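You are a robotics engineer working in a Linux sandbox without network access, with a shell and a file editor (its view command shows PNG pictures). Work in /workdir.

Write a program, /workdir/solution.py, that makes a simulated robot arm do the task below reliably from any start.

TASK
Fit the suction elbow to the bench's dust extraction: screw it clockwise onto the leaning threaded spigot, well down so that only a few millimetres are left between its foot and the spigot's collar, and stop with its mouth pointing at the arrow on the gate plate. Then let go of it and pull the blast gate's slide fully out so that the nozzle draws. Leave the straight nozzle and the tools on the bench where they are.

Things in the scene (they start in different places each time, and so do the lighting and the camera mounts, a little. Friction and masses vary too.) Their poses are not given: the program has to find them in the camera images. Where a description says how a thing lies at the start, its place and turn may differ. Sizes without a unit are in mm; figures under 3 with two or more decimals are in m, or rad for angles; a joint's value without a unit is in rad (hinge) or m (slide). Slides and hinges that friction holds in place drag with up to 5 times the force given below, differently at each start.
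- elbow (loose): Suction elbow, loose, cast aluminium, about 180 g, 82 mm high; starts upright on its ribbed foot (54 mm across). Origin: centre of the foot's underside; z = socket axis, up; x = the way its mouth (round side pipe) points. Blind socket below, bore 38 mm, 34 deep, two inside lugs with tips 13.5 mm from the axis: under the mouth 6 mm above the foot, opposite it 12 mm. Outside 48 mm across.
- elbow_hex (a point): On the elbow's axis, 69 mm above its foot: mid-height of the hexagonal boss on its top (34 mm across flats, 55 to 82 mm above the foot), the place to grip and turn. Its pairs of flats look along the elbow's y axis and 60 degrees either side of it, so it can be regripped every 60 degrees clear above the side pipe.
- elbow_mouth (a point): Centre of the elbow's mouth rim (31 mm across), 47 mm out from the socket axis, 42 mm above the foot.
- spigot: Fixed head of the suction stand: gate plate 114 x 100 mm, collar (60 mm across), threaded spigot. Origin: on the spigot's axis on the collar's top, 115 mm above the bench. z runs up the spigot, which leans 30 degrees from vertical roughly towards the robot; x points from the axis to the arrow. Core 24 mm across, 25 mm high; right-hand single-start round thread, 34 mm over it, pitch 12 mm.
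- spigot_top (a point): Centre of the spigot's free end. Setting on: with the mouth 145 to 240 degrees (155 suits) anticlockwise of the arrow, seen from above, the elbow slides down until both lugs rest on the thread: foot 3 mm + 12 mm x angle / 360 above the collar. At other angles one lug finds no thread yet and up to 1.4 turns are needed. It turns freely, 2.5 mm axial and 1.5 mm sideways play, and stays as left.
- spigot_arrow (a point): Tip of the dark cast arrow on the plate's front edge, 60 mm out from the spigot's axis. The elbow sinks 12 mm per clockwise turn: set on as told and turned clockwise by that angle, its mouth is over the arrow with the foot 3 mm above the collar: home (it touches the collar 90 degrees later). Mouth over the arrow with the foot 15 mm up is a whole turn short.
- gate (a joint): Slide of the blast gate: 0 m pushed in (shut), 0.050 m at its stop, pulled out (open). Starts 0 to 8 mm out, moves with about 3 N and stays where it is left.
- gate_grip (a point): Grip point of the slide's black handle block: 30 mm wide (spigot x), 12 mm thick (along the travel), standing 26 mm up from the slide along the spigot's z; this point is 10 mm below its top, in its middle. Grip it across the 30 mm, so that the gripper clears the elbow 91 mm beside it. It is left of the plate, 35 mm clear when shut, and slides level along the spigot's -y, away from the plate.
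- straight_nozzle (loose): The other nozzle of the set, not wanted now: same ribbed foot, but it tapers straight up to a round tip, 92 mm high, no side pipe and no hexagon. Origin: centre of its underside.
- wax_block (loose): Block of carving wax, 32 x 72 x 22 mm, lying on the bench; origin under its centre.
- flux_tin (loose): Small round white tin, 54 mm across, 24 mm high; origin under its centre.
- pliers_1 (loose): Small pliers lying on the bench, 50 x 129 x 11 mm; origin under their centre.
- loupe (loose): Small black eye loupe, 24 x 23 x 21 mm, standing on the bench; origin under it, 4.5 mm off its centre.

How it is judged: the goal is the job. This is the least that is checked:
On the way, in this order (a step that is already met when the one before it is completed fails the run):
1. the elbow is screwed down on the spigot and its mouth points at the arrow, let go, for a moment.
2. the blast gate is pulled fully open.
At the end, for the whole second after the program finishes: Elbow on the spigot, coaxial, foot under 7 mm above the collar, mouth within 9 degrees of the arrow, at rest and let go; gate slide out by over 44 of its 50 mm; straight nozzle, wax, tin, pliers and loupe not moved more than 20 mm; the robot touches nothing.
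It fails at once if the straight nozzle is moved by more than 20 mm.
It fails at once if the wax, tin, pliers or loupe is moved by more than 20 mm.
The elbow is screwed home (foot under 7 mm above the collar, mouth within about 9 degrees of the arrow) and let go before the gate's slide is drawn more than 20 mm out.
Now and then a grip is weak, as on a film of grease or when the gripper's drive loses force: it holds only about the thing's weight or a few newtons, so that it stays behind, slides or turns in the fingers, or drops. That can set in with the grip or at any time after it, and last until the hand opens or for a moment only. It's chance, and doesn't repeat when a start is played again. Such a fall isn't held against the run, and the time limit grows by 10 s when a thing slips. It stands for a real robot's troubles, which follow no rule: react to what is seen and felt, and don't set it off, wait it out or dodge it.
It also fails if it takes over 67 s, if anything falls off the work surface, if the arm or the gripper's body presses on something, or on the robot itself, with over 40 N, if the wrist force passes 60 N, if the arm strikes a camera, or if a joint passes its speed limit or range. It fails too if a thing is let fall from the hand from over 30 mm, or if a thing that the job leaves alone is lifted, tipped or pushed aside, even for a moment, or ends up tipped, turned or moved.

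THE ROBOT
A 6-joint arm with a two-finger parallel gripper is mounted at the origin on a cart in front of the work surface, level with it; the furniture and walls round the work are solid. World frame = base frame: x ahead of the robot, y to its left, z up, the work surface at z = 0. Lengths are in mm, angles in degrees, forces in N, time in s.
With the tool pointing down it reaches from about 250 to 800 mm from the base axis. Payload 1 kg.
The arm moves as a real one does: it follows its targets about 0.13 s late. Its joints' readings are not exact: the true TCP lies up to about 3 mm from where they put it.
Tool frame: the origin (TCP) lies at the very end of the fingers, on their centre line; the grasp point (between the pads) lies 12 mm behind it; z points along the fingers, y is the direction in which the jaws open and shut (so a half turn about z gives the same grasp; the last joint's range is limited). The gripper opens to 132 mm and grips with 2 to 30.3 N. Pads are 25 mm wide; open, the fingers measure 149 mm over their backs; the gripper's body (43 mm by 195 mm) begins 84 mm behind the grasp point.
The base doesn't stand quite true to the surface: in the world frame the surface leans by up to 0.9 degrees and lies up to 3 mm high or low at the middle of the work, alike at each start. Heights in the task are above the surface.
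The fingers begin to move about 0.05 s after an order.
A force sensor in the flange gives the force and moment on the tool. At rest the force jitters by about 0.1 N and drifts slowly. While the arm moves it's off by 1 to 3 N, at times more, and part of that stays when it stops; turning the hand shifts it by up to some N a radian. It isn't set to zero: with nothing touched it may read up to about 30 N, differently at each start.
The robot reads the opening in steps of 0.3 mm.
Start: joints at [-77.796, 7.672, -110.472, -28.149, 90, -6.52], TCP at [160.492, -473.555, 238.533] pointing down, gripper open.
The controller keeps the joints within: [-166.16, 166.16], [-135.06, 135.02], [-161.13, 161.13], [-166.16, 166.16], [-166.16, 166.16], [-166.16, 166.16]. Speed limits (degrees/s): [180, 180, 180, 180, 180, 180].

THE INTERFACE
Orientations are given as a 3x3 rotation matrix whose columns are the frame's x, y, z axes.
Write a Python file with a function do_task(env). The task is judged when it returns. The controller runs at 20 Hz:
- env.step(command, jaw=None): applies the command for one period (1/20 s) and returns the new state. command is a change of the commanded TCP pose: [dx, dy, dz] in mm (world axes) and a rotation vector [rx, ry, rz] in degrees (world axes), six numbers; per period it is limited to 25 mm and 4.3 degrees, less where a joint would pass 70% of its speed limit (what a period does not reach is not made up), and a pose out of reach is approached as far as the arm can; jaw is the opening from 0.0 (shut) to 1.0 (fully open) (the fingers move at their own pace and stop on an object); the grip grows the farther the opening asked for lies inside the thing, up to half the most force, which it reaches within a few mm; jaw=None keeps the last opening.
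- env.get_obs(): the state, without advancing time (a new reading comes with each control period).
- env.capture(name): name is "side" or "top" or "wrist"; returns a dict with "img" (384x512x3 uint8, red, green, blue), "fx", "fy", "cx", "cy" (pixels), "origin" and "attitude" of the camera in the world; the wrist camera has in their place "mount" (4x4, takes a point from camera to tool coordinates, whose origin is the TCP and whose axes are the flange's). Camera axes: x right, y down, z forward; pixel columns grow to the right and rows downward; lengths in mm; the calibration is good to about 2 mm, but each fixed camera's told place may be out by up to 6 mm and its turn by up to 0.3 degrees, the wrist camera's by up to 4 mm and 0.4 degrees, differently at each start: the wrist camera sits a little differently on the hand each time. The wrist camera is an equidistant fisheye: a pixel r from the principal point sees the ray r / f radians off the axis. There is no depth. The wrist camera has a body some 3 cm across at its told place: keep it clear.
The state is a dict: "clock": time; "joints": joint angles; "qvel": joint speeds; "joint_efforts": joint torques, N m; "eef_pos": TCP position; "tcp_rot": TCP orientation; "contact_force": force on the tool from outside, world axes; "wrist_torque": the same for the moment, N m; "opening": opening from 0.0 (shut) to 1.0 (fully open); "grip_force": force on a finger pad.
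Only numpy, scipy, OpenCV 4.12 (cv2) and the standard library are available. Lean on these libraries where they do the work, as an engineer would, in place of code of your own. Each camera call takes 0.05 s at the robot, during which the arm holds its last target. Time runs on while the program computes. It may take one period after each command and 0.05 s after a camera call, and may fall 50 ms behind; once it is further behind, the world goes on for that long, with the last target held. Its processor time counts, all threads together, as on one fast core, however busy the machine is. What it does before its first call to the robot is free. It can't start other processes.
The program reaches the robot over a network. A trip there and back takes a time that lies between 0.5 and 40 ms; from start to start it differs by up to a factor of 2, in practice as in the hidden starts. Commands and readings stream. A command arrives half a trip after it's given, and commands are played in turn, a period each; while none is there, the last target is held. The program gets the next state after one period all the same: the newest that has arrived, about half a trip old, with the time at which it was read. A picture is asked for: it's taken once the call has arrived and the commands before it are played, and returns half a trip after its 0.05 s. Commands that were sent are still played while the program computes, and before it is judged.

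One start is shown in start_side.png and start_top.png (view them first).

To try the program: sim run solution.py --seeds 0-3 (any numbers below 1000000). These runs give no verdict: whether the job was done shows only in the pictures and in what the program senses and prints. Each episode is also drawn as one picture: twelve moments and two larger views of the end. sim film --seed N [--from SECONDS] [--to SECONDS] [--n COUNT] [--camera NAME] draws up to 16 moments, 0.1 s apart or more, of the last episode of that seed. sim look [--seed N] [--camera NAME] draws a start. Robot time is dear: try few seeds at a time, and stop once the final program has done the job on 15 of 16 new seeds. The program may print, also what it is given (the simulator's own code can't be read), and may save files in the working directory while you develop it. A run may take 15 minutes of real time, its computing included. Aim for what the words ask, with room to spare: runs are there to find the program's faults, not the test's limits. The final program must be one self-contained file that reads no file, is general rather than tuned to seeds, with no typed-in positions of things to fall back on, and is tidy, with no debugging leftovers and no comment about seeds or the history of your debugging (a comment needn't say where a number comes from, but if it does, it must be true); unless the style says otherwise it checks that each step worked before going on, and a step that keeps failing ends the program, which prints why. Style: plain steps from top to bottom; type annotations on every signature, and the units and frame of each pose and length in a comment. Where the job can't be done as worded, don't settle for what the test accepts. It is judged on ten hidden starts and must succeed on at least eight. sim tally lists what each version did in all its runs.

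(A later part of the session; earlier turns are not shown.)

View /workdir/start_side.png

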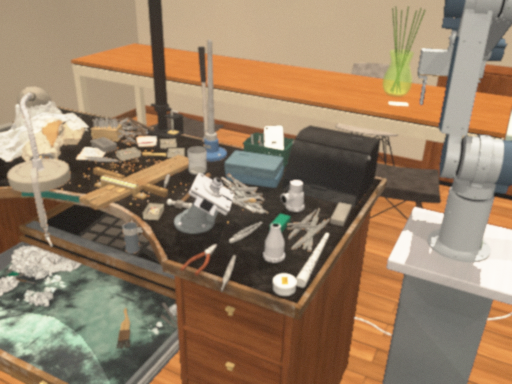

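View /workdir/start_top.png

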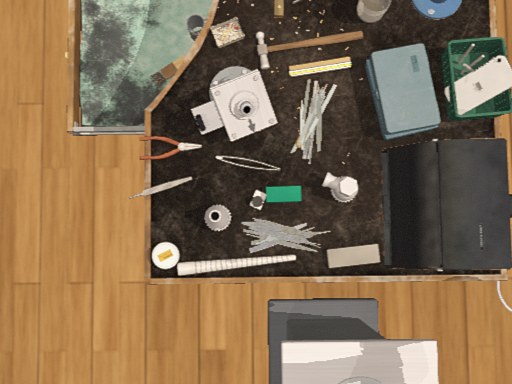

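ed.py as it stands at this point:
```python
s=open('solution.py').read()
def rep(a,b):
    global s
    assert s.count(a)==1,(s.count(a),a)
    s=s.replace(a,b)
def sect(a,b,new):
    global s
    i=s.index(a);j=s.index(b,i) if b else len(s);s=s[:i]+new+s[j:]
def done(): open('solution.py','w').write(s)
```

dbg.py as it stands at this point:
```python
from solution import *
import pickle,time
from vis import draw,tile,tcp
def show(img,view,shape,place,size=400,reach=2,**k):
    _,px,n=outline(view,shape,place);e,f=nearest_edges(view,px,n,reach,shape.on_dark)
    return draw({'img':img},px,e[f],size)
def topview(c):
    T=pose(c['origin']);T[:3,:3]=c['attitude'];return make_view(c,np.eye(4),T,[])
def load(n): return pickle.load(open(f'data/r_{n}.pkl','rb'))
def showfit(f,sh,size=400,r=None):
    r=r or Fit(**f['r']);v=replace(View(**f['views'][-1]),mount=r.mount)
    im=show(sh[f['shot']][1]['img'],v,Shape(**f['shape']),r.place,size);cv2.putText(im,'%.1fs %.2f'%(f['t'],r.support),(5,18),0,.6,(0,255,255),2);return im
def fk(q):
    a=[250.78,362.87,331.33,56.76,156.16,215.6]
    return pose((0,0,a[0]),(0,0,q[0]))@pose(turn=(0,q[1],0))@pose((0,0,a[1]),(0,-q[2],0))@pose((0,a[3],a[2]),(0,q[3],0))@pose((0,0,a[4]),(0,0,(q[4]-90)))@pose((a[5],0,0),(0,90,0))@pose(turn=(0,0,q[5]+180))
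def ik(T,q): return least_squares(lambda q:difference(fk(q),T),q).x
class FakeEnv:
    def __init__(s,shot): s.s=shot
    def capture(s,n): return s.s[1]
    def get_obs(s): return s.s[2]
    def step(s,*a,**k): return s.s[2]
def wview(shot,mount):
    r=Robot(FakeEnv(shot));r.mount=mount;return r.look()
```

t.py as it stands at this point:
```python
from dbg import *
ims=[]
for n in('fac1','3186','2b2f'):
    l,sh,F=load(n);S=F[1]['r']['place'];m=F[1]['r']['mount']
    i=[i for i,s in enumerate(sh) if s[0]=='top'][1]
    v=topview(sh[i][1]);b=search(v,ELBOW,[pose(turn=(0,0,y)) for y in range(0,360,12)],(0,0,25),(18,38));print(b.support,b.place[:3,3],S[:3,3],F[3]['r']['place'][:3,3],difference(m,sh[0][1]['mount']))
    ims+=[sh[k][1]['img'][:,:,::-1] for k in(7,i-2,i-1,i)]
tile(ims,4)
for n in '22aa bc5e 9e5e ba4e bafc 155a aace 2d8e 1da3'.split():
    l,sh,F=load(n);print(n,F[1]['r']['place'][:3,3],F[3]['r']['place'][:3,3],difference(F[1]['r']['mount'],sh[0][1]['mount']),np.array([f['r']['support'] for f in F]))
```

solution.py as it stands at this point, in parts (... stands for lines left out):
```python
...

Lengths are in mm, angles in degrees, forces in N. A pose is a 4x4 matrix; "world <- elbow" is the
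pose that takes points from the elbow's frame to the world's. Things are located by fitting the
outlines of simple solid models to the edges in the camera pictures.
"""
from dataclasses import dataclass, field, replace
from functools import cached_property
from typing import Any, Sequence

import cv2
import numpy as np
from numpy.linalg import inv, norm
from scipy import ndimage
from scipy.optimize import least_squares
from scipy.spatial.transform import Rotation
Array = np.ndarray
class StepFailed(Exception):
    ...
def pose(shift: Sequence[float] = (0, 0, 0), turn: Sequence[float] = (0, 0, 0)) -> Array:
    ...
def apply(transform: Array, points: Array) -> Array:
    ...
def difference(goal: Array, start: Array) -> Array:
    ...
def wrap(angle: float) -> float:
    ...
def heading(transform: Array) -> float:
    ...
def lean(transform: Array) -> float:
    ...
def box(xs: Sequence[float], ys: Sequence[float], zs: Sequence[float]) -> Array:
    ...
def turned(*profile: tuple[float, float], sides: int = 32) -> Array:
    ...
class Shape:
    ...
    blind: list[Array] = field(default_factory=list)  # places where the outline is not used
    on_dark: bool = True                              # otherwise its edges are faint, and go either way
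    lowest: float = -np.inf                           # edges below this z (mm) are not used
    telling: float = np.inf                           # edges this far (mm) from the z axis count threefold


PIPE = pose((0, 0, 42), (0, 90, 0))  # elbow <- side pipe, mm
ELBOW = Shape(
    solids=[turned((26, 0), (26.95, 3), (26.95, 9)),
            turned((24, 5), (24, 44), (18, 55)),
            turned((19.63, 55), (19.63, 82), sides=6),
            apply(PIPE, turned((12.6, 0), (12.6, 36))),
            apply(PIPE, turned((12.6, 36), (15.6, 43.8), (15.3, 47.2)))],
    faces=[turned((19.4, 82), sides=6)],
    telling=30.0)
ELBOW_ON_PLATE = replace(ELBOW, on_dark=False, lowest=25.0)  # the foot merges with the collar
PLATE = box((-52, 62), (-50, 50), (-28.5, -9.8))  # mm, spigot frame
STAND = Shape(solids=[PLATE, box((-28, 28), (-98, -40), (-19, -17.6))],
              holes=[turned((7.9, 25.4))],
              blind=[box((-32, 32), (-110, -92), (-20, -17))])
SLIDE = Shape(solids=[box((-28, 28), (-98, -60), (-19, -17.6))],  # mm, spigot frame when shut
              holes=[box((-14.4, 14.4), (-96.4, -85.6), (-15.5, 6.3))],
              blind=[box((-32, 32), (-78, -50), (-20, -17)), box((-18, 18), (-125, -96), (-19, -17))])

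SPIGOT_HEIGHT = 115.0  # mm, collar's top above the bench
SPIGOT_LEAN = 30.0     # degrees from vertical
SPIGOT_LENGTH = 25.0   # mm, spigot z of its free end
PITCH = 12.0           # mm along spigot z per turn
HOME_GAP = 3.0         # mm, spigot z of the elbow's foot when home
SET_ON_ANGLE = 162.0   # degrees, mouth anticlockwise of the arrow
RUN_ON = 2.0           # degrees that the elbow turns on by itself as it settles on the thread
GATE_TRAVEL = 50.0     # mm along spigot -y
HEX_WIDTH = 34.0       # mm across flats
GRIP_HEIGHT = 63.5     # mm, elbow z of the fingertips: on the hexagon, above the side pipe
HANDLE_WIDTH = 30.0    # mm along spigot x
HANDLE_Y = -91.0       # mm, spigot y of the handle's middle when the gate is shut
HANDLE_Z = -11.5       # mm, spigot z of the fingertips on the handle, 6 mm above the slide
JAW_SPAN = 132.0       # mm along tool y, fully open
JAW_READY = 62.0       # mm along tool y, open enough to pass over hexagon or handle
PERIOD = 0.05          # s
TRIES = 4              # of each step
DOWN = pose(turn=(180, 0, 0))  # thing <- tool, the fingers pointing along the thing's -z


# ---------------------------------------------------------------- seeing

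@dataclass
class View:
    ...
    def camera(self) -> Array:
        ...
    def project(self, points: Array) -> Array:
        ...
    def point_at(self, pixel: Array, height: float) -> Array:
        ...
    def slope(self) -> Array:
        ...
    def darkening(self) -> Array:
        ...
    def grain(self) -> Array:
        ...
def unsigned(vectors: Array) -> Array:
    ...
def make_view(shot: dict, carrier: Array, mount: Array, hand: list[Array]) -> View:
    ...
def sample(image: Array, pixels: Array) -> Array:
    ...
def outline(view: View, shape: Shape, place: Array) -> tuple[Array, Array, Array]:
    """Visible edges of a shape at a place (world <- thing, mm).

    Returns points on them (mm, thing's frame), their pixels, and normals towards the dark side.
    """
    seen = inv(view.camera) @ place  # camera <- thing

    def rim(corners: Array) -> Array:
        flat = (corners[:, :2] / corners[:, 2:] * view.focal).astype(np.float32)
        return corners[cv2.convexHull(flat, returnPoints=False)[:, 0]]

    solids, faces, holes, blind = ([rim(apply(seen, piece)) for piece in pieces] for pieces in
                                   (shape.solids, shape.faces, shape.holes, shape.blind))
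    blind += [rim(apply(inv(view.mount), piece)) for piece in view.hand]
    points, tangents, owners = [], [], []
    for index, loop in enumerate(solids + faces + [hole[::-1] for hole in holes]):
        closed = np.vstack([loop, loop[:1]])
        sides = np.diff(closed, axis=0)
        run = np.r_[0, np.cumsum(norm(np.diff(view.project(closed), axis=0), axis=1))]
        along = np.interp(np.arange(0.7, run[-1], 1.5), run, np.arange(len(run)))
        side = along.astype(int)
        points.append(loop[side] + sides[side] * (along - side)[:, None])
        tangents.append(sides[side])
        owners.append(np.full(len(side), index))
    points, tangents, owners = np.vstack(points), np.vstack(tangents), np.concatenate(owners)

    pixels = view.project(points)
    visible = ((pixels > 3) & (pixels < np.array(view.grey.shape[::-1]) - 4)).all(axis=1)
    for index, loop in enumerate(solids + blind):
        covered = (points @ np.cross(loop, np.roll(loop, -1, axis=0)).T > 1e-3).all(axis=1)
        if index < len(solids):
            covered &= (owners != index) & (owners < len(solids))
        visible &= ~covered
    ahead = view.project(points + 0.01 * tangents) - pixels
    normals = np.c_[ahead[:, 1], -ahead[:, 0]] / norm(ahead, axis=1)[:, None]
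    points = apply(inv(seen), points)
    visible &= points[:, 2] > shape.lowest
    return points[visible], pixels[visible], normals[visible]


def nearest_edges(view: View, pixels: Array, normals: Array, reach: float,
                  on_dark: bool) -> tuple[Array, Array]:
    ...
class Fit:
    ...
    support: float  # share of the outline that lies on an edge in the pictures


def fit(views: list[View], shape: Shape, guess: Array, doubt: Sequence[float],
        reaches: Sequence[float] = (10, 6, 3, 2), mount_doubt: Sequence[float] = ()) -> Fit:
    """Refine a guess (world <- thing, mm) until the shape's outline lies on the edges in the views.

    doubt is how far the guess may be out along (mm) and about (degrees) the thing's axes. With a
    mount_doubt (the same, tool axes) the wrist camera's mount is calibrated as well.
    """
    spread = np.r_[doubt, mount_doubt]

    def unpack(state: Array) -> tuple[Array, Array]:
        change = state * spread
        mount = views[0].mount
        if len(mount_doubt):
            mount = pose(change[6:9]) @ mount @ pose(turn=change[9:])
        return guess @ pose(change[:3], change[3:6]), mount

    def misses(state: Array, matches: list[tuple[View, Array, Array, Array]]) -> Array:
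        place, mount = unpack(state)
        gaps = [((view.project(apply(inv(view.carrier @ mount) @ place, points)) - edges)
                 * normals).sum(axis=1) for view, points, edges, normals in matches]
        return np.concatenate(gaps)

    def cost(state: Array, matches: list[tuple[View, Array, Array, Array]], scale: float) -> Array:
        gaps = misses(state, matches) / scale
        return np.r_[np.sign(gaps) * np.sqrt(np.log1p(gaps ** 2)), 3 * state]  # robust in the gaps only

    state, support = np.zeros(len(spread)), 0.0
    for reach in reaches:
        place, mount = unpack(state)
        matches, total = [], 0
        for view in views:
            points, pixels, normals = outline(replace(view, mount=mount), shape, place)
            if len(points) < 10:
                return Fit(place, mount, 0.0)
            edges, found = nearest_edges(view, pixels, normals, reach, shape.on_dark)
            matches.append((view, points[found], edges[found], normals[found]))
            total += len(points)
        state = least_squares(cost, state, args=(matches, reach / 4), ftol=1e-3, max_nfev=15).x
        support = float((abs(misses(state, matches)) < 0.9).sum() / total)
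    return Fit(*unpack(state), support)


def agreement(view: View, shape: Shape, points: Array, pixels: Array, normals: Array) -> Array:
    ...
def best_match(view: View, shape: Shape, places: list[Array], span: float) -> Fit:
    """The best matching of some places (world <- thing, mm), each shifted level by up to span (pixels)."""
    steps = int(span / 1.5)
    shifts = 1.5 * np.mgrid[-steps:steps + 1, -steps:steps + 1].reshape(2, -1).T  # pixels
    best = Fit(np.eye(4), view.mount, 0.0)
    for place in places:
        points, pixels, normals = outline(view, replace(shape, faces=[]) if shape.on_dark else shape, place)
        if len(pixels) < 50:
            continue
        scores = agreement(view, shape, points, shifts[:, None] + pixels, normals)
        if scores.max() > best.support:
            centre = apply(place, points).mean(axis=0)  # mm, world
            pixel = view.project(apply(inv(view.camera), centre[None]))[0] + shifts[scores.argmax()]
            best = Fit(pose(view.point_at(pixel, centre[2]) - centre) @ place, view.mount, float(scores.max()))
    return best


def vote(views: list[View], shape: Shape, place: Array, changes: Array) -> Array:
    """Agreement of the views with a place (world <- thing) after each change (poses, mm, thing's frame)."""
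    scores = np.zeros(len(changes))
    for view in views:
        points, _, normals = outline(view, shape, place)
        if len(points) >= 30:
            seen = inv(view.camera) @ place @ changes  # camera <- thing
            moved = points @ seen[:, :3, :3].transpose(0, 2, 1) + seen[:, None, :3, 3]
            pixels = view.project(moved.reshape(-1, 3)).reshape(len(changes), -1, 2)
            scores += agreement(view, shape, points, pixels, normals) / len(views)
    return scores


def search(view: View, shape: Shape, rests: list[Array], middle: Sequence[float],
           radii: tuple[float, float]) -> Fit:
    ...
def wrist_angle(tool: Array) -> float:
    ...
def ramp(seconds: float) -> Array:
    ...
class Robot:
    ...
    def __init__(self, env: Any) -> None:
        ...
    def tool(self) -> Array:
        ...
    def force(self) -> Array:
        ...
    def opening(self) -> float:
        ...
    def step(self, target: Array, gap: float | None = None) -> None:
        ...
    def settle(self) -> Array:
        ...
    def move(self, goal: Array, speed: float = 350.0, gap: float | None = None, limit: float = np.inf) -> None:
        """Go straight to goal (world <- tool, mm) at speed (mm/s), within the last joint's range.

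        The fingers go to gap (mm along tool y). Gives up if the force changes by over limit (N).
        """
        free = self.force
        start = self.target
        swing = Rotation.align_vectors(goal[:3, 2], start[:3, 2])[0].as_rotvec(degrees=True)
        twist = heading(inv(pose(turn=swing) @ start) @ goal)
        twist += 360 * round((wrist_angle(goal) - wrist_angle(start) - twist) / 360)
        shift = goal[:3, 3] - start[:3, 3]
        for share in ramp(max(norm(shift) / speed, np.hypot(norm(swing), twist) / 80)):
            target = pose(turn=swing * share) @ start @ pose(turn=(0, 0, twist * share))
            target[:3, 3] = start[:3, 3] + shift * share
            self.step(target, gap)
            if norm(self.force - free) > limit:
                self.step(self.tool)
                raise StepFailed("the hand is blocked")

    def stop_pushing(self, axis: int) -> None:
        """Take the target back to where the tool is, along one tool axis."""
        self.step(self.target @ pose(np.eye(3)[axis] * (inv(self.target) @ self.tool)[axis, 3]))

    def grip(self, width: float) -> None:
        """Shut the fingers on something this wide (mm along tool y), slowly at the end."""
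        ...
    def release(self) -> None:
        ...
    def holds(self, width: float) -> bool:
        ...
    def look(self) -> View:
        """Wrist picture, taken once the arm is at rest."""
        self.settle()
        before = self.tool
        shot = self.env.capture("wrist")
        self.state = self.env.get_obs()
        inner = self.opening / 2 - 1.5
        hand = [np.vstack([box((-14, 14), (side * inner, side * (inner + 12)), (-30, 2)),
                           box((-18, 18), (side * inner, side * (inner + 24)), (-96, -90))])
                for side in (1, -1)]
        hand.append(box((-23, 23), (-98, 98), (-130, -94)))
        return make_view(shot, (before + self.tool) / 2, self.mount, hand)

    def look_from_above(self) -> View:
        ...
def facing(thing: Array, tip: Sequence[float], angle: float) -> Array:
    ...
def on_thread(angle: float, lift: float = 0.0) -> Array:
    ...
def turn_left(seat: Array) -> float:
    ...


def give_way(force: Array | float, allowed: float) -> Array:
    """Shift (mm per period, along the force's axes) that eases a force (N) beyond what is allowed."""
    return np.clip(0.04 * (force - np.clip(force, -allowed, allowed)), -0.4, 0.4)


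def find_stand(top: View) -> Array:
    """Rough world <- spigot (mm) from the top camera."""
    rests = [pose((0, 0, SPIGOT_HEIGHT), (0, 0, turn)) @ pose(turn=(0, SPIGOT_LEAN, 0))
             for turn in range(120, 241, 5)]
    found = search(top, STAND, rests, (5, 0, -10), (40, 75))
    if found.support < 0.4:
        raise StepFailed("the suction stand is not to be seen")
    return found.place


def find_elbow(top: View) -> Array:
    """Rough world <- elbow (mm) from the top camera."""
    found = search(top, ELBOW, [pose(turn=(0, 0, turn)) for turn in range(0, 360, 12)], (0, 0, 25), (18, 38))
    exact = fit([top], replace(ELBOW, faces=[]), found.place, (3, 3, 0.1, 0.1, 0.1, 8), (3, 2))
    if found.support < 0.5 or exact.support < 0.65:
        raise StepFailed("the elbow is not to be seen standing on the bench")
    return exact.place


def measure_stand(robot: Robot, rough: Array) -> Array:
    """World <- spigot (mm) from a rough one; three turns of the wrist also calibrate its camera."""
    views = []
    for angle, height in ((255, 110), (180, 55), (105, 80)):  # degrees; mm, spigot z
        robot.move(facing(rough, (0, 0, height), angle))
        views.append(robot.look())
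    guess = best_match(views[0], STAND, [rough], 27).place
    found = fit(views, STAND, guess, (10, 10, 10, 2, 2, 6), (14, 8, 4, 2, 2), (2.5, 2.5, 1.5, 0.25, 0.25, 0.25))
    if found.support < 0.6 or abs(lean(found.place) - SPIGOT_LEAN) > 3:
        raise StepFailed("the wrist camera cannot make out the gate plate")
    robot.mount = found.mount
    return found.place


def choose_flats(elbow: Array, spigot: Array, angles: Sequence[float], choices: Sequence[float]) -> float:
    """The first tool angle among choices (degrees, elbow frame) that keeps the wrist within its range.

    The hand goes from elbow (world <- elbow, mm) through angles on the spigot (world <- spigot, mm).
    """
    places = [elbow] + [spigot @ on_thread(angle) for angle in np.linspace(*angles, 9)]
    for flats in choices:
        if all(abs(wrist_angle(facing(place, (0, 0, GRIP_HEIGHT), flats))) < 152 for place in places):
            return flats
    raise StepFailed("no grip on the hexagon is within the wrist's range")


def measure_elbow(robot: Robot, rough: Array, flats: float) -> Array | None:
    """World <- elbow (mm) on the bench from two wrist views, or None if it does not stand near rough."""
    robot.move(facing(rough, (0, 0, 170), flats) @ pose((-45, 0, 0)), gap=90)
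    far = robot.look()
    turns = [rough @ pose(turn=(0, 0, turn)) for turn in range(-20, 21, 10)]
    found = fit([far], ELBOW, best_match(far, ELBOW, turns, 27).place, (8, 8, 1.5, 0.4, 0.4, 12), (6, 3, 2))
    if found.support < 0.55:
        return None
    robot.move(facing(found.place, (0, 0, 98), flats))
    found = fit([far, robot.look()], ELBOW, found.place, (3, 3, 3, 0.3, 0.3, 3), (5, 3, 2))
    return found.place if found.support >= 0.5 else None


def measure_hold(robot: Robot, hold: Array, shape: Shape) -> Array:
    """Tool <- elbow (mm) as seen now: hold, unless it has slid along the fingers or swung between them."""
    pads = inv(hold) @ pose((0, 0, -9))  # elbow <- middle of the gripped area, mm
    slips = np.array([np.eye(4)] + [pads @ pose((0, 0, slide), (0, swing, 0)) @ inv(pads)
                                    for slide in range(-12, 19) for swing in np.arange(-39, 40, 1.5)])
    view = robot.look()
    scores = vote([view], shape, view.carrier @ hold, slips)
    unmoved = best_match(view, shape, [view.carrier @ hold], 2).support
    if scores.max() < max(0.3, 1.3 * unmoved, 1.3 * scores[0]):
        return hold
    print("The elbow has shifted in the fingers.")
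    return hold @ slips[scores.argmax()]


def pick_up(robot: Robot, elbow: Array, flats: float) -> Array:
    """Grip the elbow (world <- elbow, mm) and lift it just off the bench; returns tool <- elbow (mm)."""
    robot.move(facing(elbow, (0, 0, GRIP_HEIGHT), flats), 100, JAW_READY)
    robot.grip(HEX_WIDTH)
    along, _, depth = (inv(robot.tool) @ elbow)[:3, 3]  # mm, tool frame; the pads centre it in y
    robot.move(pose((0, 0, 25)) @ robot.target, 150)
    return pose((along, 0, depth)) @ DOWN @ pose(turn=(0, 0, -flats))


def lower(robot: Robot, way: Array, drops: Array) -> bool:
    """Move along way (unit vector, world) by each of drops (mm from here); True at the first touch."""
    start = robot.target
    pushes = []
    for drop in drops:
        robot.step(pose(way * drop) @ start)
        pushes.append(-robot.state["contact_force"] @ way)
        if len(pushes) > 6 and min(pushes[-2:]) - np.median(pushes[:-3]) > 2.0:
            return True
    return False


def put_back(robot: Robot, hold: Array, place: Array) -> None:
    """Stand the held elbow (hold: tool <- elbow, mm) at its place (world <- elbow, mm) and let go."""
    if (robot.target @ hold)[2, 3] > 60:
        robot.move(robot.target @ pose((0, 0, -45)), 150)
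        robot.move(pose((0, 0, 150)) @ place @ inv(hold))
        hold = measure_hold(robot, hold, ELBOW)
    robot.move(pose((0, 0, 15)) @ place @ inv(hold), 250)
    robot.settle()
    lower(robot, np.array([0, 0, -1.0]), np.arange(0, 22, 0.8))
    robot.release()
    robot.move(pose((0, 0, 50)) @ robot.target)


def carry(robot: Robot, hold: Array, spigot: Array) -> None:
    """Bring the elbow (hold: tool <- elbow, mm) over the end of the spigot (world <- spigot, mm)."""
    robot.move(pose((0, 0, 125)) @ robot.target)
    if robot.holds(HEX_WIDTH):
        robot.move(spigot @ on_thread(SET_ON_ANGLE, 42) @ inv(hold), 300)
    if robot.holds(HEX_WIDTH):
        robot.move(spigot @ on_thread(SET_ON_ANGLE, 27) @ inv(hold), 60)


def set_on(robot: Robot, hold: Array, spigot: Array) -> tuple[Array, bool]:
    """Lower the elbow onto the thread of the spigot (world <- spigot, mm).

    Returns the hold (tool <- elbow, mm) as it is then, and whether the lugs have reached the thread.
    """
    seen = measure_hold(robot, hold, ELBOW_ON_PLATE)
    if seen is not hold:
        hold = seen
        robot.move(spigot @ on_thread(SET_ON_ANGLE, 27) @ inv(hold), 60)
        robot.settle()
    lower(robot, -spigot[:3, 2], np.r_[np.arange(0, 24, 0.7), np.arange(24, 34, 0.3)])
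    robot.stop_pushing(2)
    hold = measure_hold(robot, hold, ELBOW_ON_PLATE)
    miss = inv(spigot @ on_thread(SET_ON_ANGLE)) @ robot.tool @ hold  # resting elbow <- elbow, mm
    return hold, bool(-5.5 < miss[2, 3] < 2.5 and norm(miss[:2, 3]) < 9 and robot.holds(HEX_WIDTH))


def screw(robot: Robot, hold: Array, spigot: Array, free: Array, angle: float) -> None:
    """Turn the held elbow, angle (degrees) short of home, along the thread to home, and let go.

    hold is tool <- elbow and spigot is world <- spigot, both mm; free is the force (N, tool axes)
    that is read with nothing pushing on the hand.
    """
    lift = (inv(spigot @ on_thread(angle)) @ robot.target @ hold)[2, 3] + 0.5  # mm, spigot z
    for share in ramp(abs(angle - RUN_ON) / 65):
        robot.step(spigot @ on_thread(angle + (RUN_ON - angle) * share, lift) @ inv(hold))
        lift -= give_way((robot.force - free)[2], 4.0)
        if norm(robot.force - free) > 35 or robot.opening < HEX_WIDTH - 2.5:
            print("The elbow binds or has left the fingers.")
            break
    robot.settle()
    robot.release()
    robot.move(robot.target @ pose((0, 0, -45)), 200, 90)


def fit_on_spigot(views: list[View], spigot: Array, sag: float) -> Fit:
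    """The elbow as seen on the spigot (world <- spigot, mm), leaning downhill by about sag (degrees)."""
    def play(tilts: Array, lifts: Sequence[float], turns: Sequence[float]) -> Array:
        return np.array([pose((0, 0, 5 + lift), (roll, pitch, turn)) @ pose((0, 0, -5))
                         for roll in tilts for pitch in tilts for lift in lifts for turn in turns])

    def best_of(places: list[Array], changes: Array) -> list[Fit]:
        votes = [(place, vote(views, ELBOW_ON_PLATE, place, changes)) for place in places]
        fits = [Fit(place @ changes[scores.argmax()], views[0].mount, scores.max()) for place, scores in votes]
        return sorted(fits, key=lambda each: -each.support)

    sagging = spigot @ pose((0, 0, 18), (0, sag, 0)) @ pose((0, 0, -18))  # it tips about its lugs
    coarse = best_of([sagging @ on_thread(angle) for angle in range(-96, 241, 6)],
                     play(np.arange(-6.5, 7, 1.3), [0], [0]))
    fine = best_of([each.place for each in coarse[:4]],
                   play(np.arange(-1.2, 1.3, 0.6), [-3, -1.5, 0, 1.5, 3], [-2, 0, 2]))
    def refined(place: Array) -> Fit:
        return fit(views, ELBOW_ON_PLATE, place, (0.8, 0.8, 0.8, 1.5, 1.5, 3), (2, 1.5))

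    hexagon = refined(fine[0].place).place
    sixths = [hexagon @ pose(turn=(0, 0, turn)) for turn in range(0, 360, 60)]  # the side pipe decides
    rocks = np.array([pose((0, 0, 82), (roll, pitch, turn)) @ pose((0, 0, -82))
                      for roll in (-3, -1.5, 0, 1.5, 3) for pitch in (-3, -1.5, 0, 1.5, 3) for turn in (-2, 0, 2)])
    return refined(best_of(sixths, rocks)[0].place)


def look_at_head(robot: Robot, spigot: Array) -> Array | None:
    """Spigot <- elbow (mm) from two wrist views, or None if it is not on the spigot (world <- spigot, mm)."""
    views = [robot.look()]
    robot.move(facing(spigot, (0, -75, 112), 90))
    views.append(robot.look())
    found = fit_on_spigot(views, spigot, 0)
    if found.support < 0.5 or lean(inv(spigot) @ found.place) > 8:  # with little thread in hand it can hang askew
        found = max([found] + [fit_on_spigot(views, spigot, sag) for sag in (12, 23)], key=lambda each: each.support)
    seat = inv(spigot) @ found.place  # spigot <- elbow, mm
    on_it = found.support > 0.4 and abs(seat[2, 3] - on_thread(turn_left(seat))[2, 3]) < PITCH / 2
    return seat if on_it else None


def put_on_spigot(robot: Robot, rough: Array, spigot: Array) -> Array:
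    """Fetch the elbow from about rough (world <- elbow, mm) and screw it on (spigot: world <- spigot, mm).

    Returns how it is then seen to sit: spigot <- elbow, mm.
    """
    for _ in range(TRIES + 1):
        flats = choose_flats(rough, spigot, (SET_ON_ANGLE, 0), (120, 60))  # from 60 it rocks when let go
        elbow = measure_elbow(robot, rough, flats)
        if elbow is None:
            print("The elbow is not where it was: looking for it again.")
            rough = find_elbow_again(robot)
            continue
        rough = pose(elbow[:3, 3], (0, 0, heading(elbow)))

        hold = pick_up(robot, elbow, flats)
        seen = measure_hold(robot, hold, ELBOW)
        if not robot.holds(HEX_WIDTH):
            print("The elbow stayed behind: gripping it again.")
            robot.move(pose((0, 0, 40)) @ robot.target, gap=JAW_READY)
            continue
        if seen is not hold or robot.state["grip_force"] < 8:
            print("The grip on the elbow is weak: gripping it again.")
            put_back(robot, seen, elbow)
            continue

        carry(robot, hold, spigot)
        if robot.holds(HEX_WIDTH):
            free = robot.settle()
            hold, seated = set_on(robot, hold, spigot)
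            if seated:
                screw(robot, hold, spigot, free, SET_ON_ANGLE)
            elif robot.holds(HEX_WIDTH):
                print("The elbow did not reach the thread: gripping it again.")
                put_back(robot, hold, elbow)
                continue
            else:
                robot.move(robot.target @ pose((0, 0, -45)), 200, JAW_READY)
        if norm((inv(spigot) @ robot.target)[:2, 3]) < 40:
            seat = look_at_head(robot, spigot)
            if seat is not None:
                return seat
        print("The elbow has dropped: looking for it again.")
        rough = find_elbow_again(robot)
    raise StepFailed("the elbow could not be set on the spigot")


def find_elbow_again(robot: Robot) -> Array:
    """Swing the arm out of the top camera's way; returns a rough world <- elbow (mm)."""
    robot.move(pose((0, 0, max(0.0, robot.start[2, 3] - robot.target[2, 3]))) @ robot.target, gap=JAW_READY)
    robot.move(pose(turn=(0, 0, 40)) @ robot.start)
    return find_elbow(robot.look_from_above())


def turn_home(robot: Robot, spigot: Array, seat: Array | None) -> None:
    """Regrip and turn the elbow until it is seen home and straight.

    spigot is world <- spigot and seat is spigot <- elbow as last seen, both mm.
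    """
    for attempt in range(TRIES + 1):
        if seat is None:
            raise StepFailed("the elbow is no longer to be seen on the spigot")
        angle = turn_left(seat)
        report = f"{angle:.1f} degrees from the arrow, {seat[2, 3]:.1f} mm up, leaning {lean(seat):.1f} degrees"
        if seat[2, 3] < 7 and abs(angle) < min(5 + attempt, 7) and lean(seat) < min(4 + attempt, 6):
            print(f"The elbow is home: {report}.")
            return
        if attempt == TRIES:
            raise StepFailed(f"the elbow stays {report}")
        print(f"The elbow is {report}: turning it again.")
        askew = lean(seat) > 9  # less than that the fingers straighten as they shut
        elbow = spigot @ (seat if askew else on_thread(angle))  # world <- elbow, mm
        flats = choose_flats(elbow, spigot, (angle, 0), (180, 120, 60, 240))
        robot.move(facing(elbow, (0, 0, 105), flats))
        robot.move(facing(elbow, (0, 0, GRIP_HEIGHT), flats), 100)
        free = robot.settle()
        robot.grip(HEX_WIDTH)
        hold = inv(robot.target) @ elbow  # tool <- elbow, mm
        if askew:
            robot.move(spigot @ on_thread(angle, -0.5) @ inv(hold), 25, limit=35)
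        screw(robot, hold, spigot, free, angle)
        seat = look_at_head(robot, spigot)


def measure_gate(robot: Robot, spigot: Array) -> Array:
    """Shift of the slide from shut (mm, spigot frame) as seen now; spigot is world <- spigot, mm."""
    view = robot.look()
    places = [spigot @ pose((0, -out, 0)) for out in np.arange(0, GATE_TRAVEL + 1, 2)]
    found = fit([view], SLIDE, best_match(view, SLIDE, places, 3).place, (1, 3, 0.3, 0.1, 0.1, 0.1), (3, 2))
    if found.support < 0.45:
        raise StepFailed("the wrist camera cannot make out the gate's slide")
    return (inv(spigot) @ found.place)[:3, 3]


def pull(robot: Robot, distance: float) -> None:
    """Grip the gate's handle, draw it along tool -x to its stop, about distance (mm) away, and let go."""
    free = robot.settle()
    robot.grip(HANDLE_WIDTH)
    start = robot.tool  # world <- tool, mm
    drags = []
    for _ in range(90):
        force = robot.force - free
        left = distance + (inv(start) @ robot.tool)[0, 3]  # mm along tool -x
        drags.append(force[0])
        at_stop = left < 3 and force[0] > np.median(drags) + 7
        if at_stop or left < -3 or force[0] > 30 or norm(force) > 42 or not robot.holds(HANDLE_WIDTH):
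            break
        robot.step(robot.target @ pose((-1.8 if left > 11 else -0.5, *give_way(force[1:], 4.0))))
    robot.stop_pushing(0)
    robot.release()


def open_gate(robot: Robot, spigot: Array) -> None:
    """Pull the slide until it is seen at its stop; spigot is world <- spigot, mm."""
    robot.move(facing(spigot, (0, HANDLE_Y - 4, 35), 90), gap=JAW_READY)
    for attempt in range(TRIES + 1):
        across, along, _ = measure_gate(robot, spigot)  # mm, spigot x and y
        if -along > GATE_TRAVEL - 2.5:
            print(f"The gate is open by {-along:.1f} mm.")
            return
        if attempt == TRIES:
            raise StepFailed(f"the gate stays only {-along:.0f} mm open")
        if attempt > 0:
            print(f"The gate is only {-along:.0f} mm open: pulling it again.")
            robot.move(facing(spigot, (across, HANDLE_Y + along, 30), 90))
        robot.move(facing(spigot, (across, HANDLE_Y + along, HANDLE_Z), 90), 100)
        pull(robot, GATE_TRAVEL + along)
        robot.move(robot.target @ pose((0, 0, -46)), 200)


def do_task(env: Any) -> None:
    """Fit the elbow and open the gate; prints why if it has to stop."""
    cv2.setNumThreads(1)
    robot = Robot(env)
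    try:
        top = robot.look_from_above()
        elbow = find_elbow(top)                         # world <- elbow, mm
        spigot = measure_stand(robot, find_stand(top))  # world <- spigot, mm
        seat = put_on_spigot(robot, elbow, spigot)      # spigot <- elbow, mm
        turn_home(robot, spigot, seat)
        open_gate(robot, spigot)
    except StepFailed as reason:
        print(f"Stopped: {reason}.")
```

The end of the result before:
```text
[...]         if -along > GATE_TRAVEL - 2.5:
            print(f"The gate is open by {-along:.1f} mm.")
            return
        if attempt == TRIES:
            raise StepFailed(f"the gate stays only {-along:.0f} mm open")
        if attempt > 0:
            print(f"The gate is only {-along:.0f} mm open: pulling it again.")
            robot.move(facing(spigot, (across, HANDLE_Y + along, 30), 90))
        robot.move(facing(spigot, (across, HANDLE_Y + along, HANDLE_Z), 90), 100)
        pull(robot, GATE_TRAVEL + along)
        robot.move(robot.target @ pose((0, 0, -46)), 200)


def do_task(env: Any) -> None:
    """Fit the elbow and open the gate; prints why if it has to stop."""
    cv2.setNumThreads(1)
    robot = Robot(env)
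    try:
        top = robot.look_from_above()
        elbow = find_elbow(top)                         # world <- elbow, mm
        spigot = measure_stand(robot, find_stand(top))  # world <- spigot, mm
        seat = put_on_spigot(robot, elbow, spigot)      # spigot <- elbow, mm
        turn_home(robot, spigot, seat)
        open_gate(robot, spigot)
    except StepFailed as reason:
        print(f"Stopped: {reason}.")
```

```bash
cd /workdir; python3 - <<'E'
from ed import *
rep("from typing","from operator import attrgetter\nfrom typing")
rep("degrees that the elbow turns on by itself as it settles on the thread","degrees to stop short: let go, the elbow tends to turn on a little")
sect("def find_stand",None,'''def find_stand(top: View) -> Array:
    """Rough world <- spigot (mm) from the top camera."""
    rests = [pose((0, 0, SPIGOT_HEIGHT), (0, 0, turn)) @ pose(turn=(0, SPIGOT_LEAN, 0))
             for turn in range(120, 241, 5)]  # world <- spigot, mm: leaning roughly towards the robot
    found = search(top, STAND, rests, middle=(5, 0, -10), radii=(40, 75))  # mm, spigot frame
    if found.support < 0.4:
        raise StepFailed("the suction stand is not to be seen")
    return found.place


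def find_elbow(top: View) -> Array:
    """Rough world <- elbow (mm) from the top camera."""
    rests = [pose(turn=(0, 0, turn)) for turn in range(0, 360, 12)]  # world <- elbow, mm: upright
    found = search(top, ELBOW, rests, middle=(0, 0, 25), radii=(18, 38))  # mm, elbow frame
    exact = fit([top], replace(ELBOW, faces=[]), found.place, doubt=(3, 3, 0.1, 0.1, 0.1, 8), reaches=(3, 2))
    if found.support < 0.5 or exact.support < 0.65:
        raise StepFailed("the elbow is not to be seen standing upright on the bench")
    return exact.place


def find_elbow_again(robot: Robot) -> Array:
    """Swing the arm out of the top camera's way; returns a rough world <- elbow (mm)."""
    rise = max(0.0, robot.start[2, 3] - robot.target[2, 3])  # mm, world z
    robot.move(pose((0, 0, rise)) @ robot.target, gap=JAW_READY)
    robot.move(pose(turn=(0, 0, 40)) @ robot.start)
    return find_elbow(robot.look_from_above())


def measure_stand(robot: Robot, rough: Array) -> Array:
    """World <- spigot (mm) from a rough one; three turns of the wrist also calibrate its camera."""
    views = []
    for angle, height in ((255, 110), (180, 55), (105, 80)):  # degrees; mm, spigot z
        robot.move(facing(rough, (0, 0, height), angle))
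        views.append(robot.look())
    guess = best_match(views[0], STAND, [rough], span=27).place  # world <- spigot, mm
    found = fit(views, STAND, guess, doubt=(10, 10, 10, 2, 2, 6), reaches=(14, 8, 4, 2, 2),
                mount_doubt=(2.5, 2.5, 1.5, 0.25, 0.25, 0.25))
    if found.support < 0.6 or abs(lean(found.place) - SPIGOT_LEAN) > 3:
        raise StepFailed("the wrist camera cannot make out the gate plate")
    robot.mount = found.mount
    return found.place


def choose_flats(elbow: Array, spigot: Array, angle: float, choices: Sequence[float]) -> float:
    """The first tool angle among choices (degrees, elbow frame) that keeps the wrist within its range.

    The hand grips at elbow (world <- elbow, mm) and turns by angle on spigot (world <- spigot, mm).
    """
    places = [elbow] + [spigot @ on_thread(left) for left in np.linspace(angle, 0, 9)]  # world <- elbow, mm
    for flats in choices:
        if all(abs(wrist_angle(facing(place, (0, 0, GRIP_HEIGHT), flats))) < 152 for place in places):
            return flats
    raise StepFailed("no grip on the hexagon is within the wrist's range")


def measure_elbow(robot: Robot, rough: Array, flats: float) -> Array | None:
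    """World <- elbow (mm) on the bench from two wrist views, or None if it does not stand near rough."""
    robot.move(facing(rough, (0, 0, 170), flats) @ pose((-45, 0, 0)), gap=JAW_CLEAR)  # mm, elbow z; tool x
    far = robot.look()
    turns = [rough @ pose(turn=(0, 0, turn)) for turn in range(-20, 21, 10)]  # world <- elbow, mm
    found = best_match(far, ELBOW, turns, span=27)
    found = fit([far], ELBOW, found.place, doubt=(8, 8, 1.5, 0.4, 0.4, 12), reaches=(6, 3, 2))
    if found.support < 0.55:
        return None
    robot.move(facing(found.place, (0, 0, 98), flats))  # mm, elbow z
    found = fit([far, robot.look()], ELBOW, found.place, doubt=(3, 3, 3, 0.3, 0.3, 3), reaches=(5, 3, 2))
    return found.place if found.support >= 0.5 else None


def pick_up(robot: Robot, elbow: Array, flats: float) -> Array:
    """Grip the elbow (world <- elbow, mm) and lift it just off the bench; returns tool <- elbow (mm)."""
    robot.move(facing(elbow, (0, 0, GRIP_HEIGHT), flats), speed=100, gap=JAW_READY)
    robot.grip(HEX_WIDTH)
    along, _, depth = (inv(robot.tool) @ elbow)[:3, 3]      # mm, tool frame; the pads centre it in y
    robot.move(pose((0, 0, 25)) @ robot.target, speed=150)  # mm, world z
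    return pose((along, 0, depth)) @ DOWN @ pose(turn=(0, 0, -flats))


def check_hold(robot: Robot, hold: Array, shape: Shape) -> tuple[Array, bool]:
    """The hold (tool <- elbow, mm) as seen now, and whether the elbow has slid or swung in the fingers."""
    pads = inv(hold) @ pose((0, 0, -9))  # elbow <- middle of the gripped area, mm
    slips = np.array([np.eye(4)] + [pads @ pose((0, 0, slide), (0, swing, 0)) @ inv(pads)
                                    for slide in range(-12, 19)              # mm, tool z
                                    for swing in np.arange(-39, 40, 1.5)])  # degrees about tool y
    view = robot.look()
    scores = vote([view], shape, view.carrier @ hold, slips)
    unmoved = max(scores[0], best_match(view, shape, [view.carrier @ hold], span=2).support)
    if scores.max() < max(0.3, 1.3 * unmoved):
        return hold, False
    print("The elbow has shifted in the fingers.")
    return hold @ slips[scores.argmax()], True


def lower(robot: Robot, way: Array, drops: Array) -> None:
    """Move along way (unit vector, world) by each of drops (mm from here), up to the first touch."""
    start = robot.target  # world <- tool, mm
    pushes = []           # N, against way
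    for drop in drops:
        robot.step(pose(way * drop) @ start)
        pushes.append(-robot.state["contact_force"] @ way)
        if len(pushes) > 6 and min(pushes[-2:]) - np.median(pushes[:-3]) > 2.0:
            return


def put_back(robot: Robot, hold: Array, place: Array) -> None:
    """Stand the held elbow (hold: tool <- elbow, mm) at its place (world <- elbow, mm) and let go."""
    robot.move(pose((0, 0, 15)) @ place @ inv(hold), speed=250)  # mm, world z
    robot.settle()
    lower(robot, np.array([0, 0, -1.0]), np.arange(0, 22, 0.8))  # mm, world -z
    robot.release()
    robot.move(pose((0, 0, 50)) @ robot.target)                  # mm, world z


def carry(robot: Robot, hold: Array, spigot: Array) -> None:
    """Bring the elbow (hold: tool <- elbow, mm) over the end of the spigot (world <- spigot, mm)."""
    robot.move(pose((0, 0, CARRY_HEIGHT - (robot.target @ hold)[2, 3])) @ robot.target)
    for lift, speed in ((HOVER + 15, 300), (HOVER, 60)):  # mm, spigot z; mm/s
        if robot.holds(HEX_WIDTH):
            robot.move(spigot @ on_thread(SET_ON_ANGLE, lift) @ inv(hold), speed)


def set_on(robot: Robot, hold: Array, spigot: Array) -> tuple[Array, bool]:
    """Lower the elbow onto the thread of the spigot (world <- spigot, mm).

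    Returns the hold (tool <- elbow, mm) as it is then, and whether the lugs have reached the thread.
    """
    hold, shifted = check_hold(robot, hold, ELBOW_ON_PLATE)
    if shifted:
        robot.move(spigot @ on_thread(SET_ON_ANGLE, HOVER) @ inv(hold), speed=60)
        robot.settle()
    drops = np.r_[np.arange(0, HOVER - 3, 0.7), np.arange(HOVER - 3, HOVER + 7, 0.3)]  # mm, spigot -z
    lower(robot, -spigot[:3, 2], drops)
    robot.stop_pushing(axis=2)
    hold, _ = check_hold(robot, hold, ELBOW_ON_PLATE)
    miss = inv(spigot @ on_thread(SET_ON_ANGLE)) @ robot.tool @ hold  # resting elbow <- elbow, mm
    return hold, bool(-5.5 < miss[2, 3] < 2.5 and norm(miss[:2, 3]) < 9 and robot.holds(HEX_WIDTH))


def screw(robot: Robot, hold: Array, spigot: Array, free: Array, angle: float) -> None:
    """Turn the held elbow, angle (degrees) short of home, along the thread to home, and let go.

    hold is tool <- elbow and spigot is world <- spigot, both mm; free is the force (N, tool axes)
    that is read with nothing pushing on the hand.
    """
    lift = (inv(spigot @ on_thread(angle)) @ robot.target @ hold)[2, 3] + 0.5  # mm, spigot z
    for share in ramp(abs(angle - RUN_ON) / 65):
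        robot.step(spigot @ on_thread(angle + (RUN_ON - angle) * share, lift) @ inv(hold))
        lift -= give_way((robot.force - free)[2], 4.0)
        if norm(robot.force - free) > 35 or robot.opening < HEX_WIDTH - 2.5:  # N; mm along tool y
            print("The elbow binds or has left the fingers.")
            break
    robot.settle()
    robot.release()
    robot.back_off(JAW_CLEAR)


def wobbles(pivot: float, tilts: Array, lifts: Sequence[float], turns: Sequence[float]) -> Array:
    """Changes of pose (mm, elbow frame): tilts and turns (degrees) about pivot, and lifts (both mm, z)."""
    return np.array([pose((0, 0, pivot + lift), (roll, pitch, turn)) @ pose((0, 0, -pivot))
                     for roll in tilts for pitch in tilts for lift in lifts for turn in turns])


def ranked(views: list[View], places: list[Array], changes: Array) -> list[Array]:
    """Places on the spigot (world <- elbow, mm), each after its best change, the best matching first."""
    votes = np.array([vote(views, ELBOW_ON_PLATE, place, changes) for place in places])
    return [places[index] @ changes[votes[index].argmax()] for index in np.argsort(-votes.max(axis=1))]


def fit_on_spigot(views: list[View], spigot: Array, sag: float) -> Fit:
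    """The elbow as seen on the spigot (world <- spigot, mm), leaning downhill by about sag (degrees)."""
    doubt, reaches = (0.8, 0.8, 0.8, 1.5, 1.5, 3), (2, 1.5)  # mm and degrees, elbow frame; pixels
    tipped = spigot @ pose((0, 0, 18), (0, sag, 0)) @ pose((0, 0, -18))  # about the lugs: mm, spigot z
    places = [tipped @ on_thread(angle) for angle in range(-96, 241, 6)]  # world <- elbow, mm
    places = ranked(views, places, wobbles(5, np.linspace(-6.5, 6.5, 11), [0], [0]))
    places = ranked(views, places[:4], wobbles(5, np.linspace(-1.2, 1.2, 5), [-3, -1.5, 0, 1.5, 3], [-2, 0, 2]))
    hexagon = fit(views, ELBOW_ON_PLATE, places[0], doubt, reaches)
    places = [hexagon.place @ pose(turn=(0, 0, turn)) for turn in range(0, 360, 60)]  # the side pipe decides
    places = ranked(views, places, wobbles(82, np.linspace(-3, 3, 5), [0], [-2, 0, 2]))
    return fit(views, ELBOW_ON_PLATE, places[0], doubt, reaches)


def measure_seat(robot: Robot, spigot: Array) -> Array | None:
    """Spigot <- elbow (mm) from two wrist views, or None if it is not on the spigot (world <- spigot, mm)."""
    views = [robot.look()]
    robot.move(facing(spigot, (0, -75, 112), 90))  # mm, spigot frame: the camera looks down the axis
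    views.append(robot.look())
    if best_match(views[1], BORE, [spigot], span=3).support > 0.6:
        return None
    found = fit_on_spigot(views, spigot, 0)
    if found.support < 0.5 or lean(inv(spigot) @ found.place) > 8:  # partly screwed on, it can hang askew
        found = max([found] + [fit_on_spigot(views, spigot, sag) for sag in (12, 23)], key=attrgetter("support"))
    seat = inv(spigot) @ found.place  # spigot <- elbow, mm
    on_it = found.support > 0.4 and abs(seat[2, 3] - on_thread(turn_left(seat))[2, 3]) < PITCH / 2
    return seat if on_it else None


def put_on_spigot(robot: Robot, rough: Array, spigot: Array) -> Array:
    """Fetch the elbow from about rough (world <- elbow, mm) and screw it on (spigot: world <- spigot, mm).

    Returns how it is then seen to sit: spigot <- elbow, mm.
    """
    for _ in range(TRIES):
        # Look at it closely.
        flats = choose_flats(rough, spigot, SET_ON_ANGLE, (120, 60))
        elbow = measure_elbow(robot, rough, flats)  # world <- elbow, mm
        if elbow is None:
            print("The elbow is not where it was: looking for it again.")
            rough = find_elbow_again(robot)
            continue
        rough = pose(elbow[:3, 3], (0, 0, heading(elbow)))

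        # Lift it, and see that it came along.
        hold, shifted = check_hold(robot, pick_up(robot, elbow, flats), ELBOW)  # tool <- elbow, mm
        if not robot.holds(HEX_WIDTH):
            print("The elbow stayed behind: gripping it again.")
            robot.back_off(JAW_READY)
            continue
        if shifted or robot.state["grip_force"] < 8 or robot.opening > HEX_WIDTH + 2:  # N; mm along tool y
            print("The grip on the elbow is poor: gripping it again.")
            put_back(robot, hold, elbow)
            continue

        # Set it on and screw it down.
        carry(robot, hold, spigot)
        if robot.holds(HEX_WIDTH):
            free = robot.settle()
            hold, seated = set_on(robot, hold, spigot)
            if seated:
                screw(robot, hold, spigot, free, SET_ON_ANGLE)
            elif robot.holds(HEX_WIDTH):
                print("The elbow did not reach the thread: gripping it again.")
                robot.move(pose(BACK_OFF * spigot[:3, 2]) @ robot.target, speed=100)
                robot.move(pose((0, 0, CARRY_HEIGHT)) @ elbow @ inv(hold))
                put_back(robot, check_hold(robot, hold, ELBOW)[0], elbow)
                continue
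            else:
                robot.back_off(JAW_CLEAR)

        # See where it is now.
        if norm((inv(spigot) @ robot.target)[:2, 3]) < 40:  # mm from the spigot's axis
            robot.step(robot.target, JAW_CLEAR)
            seat = measure_seat(robot, spigot)  # spigot <- elbow, mm
            if seat is not None:
                return seat
        print("The elbow has dropped: looking for it again.")
        rough = find_elbow_again(robot)
    raise StepFailed("the elbow could not be set on the spigot")


def turn_home(robot: Robot, spigot: Array, seat: Array | None) -> None:
    """Regrip and turn the elbow until it is seen home and straight.

    spigot is world <- spigot and seat is spigot <- elbow as last seen, both mm.
    """
    for attempt in range(TRIES + 1):
        if seat is None:
            raise StepFailed("the elbow is no longer to be seen on the spigot")
        angle, height = turn_left(seat), seat[2, 3]  # degrees; mm, spigot z
        report = f"{angle:.1f} degrees from the arrow, {height:.1f} mm up, leaning {lean(seat):.1f} degrees"
        if height < 7 and abs(angle) < min(5 + attempt, 7) and lean(seat) < min(4 + attempt, 6):
            print(f"The elbow is home: {report}.")
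            return
        if attempt == TRIES:
            raise StepFailed(f"the elbow stays {report}")
        print(f"The elbow is {report}: turning it again.")
        askew = lean(seat) > 9
        elbow = spigot @ (seat if askew else on_thread(angle))  # world <- elbow, mm
        flats = choose_flats(elbow, spigot, angle, (180, 120, 60, 240))
        robot.move(facing(elbow, (0, 0, 105), flats))  # mm, elbow z
        robot.move(facing(elbow, (0, 0, GRIP_HEIGHT), flats), speed=100)
        free = robot.settle()
        robot.grip(HEX_WIDTH)
        hold = inv(robot.target) @ elbow  # tool <- elbow, mm
        if askew:
            robot.move(spigot @ on_thread(angle, -0.5) @ inv(hold), speed=25, limit=35)  # mm, spigot z
        screw(robot, hold, spigot, free, angle)
        seat = measure_seat(robot, spigot)


def measure_gate(robot: Robot, spigot: Array) -> Array:
    """Shift of the slide from shut (mm, spigot frame) as seen now; spigot is world <- spigot, mm."""
    view = robot.look()
    places = [spigot @ pose((0, -out, 0)) for out in np.arange(0, GATE_TRAVEL + 1, 2)]  # world <- slide, mm
    found = best_match(view, SLIDE, places, span=3)
    found = fit([view], SLIDE, found.place, doubt=(1, 3, 0.3, 0.1, 0.1, 0.1), reaches=(3, 2))
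    if found.support < 0.45:
        raise StepFailed("the wrist camera cannot make out the gate's slide")
    return (inv(spigot) @ found.place)[:3, 3]


def pull(robot: Robot, distance: float) -> None:
    """Grip the gate's handle, draw it along tool -x to its stop, about distance (mm) away, and let go."""
    free = robot.settle()
    robot.grip(HANDLE_WIDTH)
    start = robot.tool  # world <- tool, mm
    drags = []          # N along tool x
    for _ in range(90):
        force = robot.force - free
        left = distance + (inv(start) @ robot.tool)[0, 3]  # mm along tool -x
        drags.append(force[0])
        at_stop = left < 3 and force[0] > np.median(drags) + 7
        if at_stop or left < -3 or force[0] > 30 or norm(force) > 42 or not robot.holds(HANDLE_WIDTH):
            break
        stride = 1.8 if left > 11 else 0.5  # mm along tool -x
        robot.step(robot.target @ pose((-stride, *give_way(force[1:], 4.0))))
    robot.stop_pushing(axis=0)
    robot.release()
    robot.back_off(JAW_READY)


def open_gate(robot: Robot, spigot: Array) -> None:
    """Pull the slide until it is seen at its stop; spigot is world <- spigot, mm."""
    robot.move(facing(spigot, (0, HANDLE_Y - 4, 35), 90), gap=JAW_READY)  # mm, spigot frame
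    for attempt in range(TRIES + 1):
        across, along, _ = measure_gate(robot, spigot)  # mm, spigot x and y
        if -along > GATE_TRAVEL - 2.5:
            print(f"The gate is open by {-along:.1f} mm.")
            return
        if attempt == TRIES:
            raise StepFailed(f"the gate stays only {-along:.0f} mm open")
        if attempt > 0:
            print(f"The gate is only {-along:.0f} mm open: pulling it again.")
            robot.move(facing(spigot, (across, HANDLE_Y + along, 30), 90))  # mm, spigot frame
        robot.move(facing(spigot, (across, HANDLE_Y + along, HANDLE_Z), 90), speed=100)
        pull(robot, GATE_TRAVEL + along)


def do_task(env: Any) -> None:
    """Fit the elbow and open the gate; prints why if it has to stop."""
    cv2.setNumThreads(1)
    robot = Robot(env)
    try:
        top = robot.look_from_above()
        elbow = find_elbow(top)                         # world <- elbow, mm
        spigot = measure_stand(robot, find_stand(top))  # world <- spigot, mm
        seat = put_on_spigot(robot, elbow, spigot)      # spigot <- elbow, mm
        turn_home(robot, spigot, seat)
        open_gate(robot, spigot)
    except StepFailed as reason:
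        print(f"Stopped: {reason}.")
''')
rep("    def stop_pushing",'''    def back_off(self, gap: float) -> None:
        """Draw the hand back along the fingers, opening them to gap (mm along tool y)."""
        self.move(self.target @ pose((0, 0, -BACK_OFF)), speed=200, gap=gap)

    def stop_pushing''')
rep("SPIGOT_LENGTH = 25.0   # mm, spigot z of its free end\n","")
rep("GATE_TRAVEL = ","HOVER = 27.0           # mm along spigot z off the thread: the foot is clear of the spigot's end\nCARRY_HEIGHT = 150.0   # mm, world z of the elbow's foot on its way\nGATE_TRAVEL = ")
rep("PERIOD = 0.05","JAW_CLEAR = 90.0       # mm along tool y, open enough for the camera to see the whole elbow\nBACK_OFF = 45.0        # mm along tool -z that take the fingers clear of what they held\nPERIOD = 0.05")
sect("PLATE = box","SLIDE = ",'''BORE = Shape(solids=[], holes=[turned((7.9, 25.4))])  # mm, spigot frame
STAND = Shape(solids=[box((-52, 62), (-50, 50), (-28.5, -9.8)),  # mm, spigot frame: plate and slide
                      box((-28, 28), (-98, -40), (-19, -17.6))],
              holes=BORE.holes,
              blind=[box((-32, 32), (-110, -92), (-20, -17))])
''')
rep("ELBOW = Shape(\n","ELBOW = Shape(  # mm, elbow frame: foot, body, hexagon, side pipe and its mouth\n")
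rep("len(pixels) < 50","len(pixels) < 30")
rep("reaches: Sequence[float] = (10, 6, 3, 2),","reaches: Sequence[float],")
rep("""the thing's axes. With a
    mount_doubt (the same, tool axes) the wrist camera's mount is calibrated as well.""","""the thing's axes. Edges are
    sought within each of reaches (pixels) in turn. With a mount_doubt (mm along the tool's axes,
    degrees about the camera's) the wrist camera's mount is calibrated as well.""")
rep("# camera <- thing\n\n    def rim(corners: Array) -> Array:\n","# camera <- thing, mm\n\n    def rim(corners: Array) -> Array:\n        \"\"\"Those corners (mm, camera frame) of a piece that lie on its outline, in order.\"\"\"\n")
rep("changes  # camera <- thing\n","changes  # camera <- thing, mm\n")
rep("        start = self.target\n","        start = self.target  # world <- tool, mm\n")
rep("shift = goal[:3, 3] - start[:3, 3]\n","shift = goal[:3, 3] - start[:3, 3]  # mm, world\n")
rep("inner = self.opening / 2 - 1.5\n","inner = self.opening / 2 - 1.5  # mm, tool frame, as are the fingers and the body below\n")
rep("# thing <- tool, the","# thing <- tool, mm: the")
done()
E
cat > t.py <<'E'
from dbg import *
for n in '22aa bc5e 9e5e ba4e bafc 155a 2b2f f52c 7190'.split():
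    l,sh,F=load(n);S=F[1]['r']['place']
    print(n,{round(best_match(View(**f['views'][1]),BORE,[S],3).support,2) for f in F if not f['shape']['on_dark']})
E
python3 t.py; sim run solution.py --seeds 100-107 | grep -v -e drawn -e printed
```

```text
22aa {0.02, 0.01}
bc5e {0.02}
9e5e {0.02}
ba4e {0.01}
bafc {0.04}
155a {0.01}
2b2f {0.84}
f52c {0.73, 0.03}
7190 {0.0, 0.03}
seed 100: ran (35.19 s, 1.09 s of it while the program computed)
  peaks (forces smoothed over 0.04 s; joint_speed as a share of its limit): {'wrist_N': 18.07, 'joint_speed': 0.52}
    The elbow is home: -2.1 degrees from the arrow, 2.3 mm up, leaning 0.8 degrees.
    The gate is open by 50.4 mm.
seed 101: ran (35.6 s, 1.02 s of it while the program computed)
  peaks (forces smoothed over 0.04 s; joint_speed as a share of its limit): {'wrist_N': 17.13, 'joint_speed': 0.52}
    The elbow is home: 0.2 degrees from the arrow, 2.5 mm up, leaning 0.4 degrees.
    The gate is open by 50.7 mm.
seed 102: ran (37.48 s, 0.95 s of it while the program computed)
  peaks (forces smoothed over 0.04 s; joint_speed as a share of its limit): {'wrist_N': 25.42, 'joint_speed': 0.52}
    The elbow is home: 1.8 degrees from the arrow, 1.9 mm up, leaning 1.5 degrees.
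    The gate is open by 50.4 mm.
seed 103: ran (35.99 s, 1.17 s of it while the program computed)
  peaks (forces smoothed over 0.04 s; joint_speed as a share of its limit): {'wrist_N': 16.33, 'joint_speed': 0.52}
    The elbow is home: 3.0 degrees from the arrow, 3.5 mm up, leaning 2.3 degrees.
    The gate is open by 50.0 mm.
seed 104: ran (43.98 s, 1.54 s of it while the program computed)
  peaks (forces smoothed over 0.04 s; joint_speed as a share of its limit): {'wrist_N': 18.44, 'joint_speed': 0.52}
    The elbow is 2.1 degrees from the arrow, 1.4 mm up, leaning 7.5 degrees: turning it again.
    The elbow is home: 2.8 degrees from the arrow, 1.7 mm up, leaning 1.1 degrees.
    The gate is open by 50.6 mm.
seed 105: ran (36.41 s, 1.17 s of it while the program computed)
  peaks (forces smoothed over 0.04 s; joint_speed as a share of its limit): {'wrist_N': 20.74, 'joint_speed': 0.51}
    The elbow is home: 1.9 degrees from the arrow, 3.0 mm up, leaning 1.1 degrees.
    The gate is open by 50.5 mm.
seed 106: ran (35.89 s, 1.07 s of it while the program computed)
  peaks (forces smoothed over 0.04 s; joint_speed as a share of its limit): {'wrist_N': 19.25, 'joint_speed': 0.52}
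    The elbow is home: 3.4 degrees from the arrow, 2.0 mm up, leaning 1.3 degrees.
    The gate is open by 50.3 mm.
seed 107: ran (35.68 s, 1.14 s of it while the program computed)
  peaks (forces smoothed over 0.04 s; joint_speed as a share of its limit): {'wrist_N': 18.29, 'joint_speed': 0.52}
    The elbow is home: 1.8 degrees from the arrow, 3.5 mm up, leaning 1.0 degrees.
    The gate is open by 50.6 mm.
8 run
```

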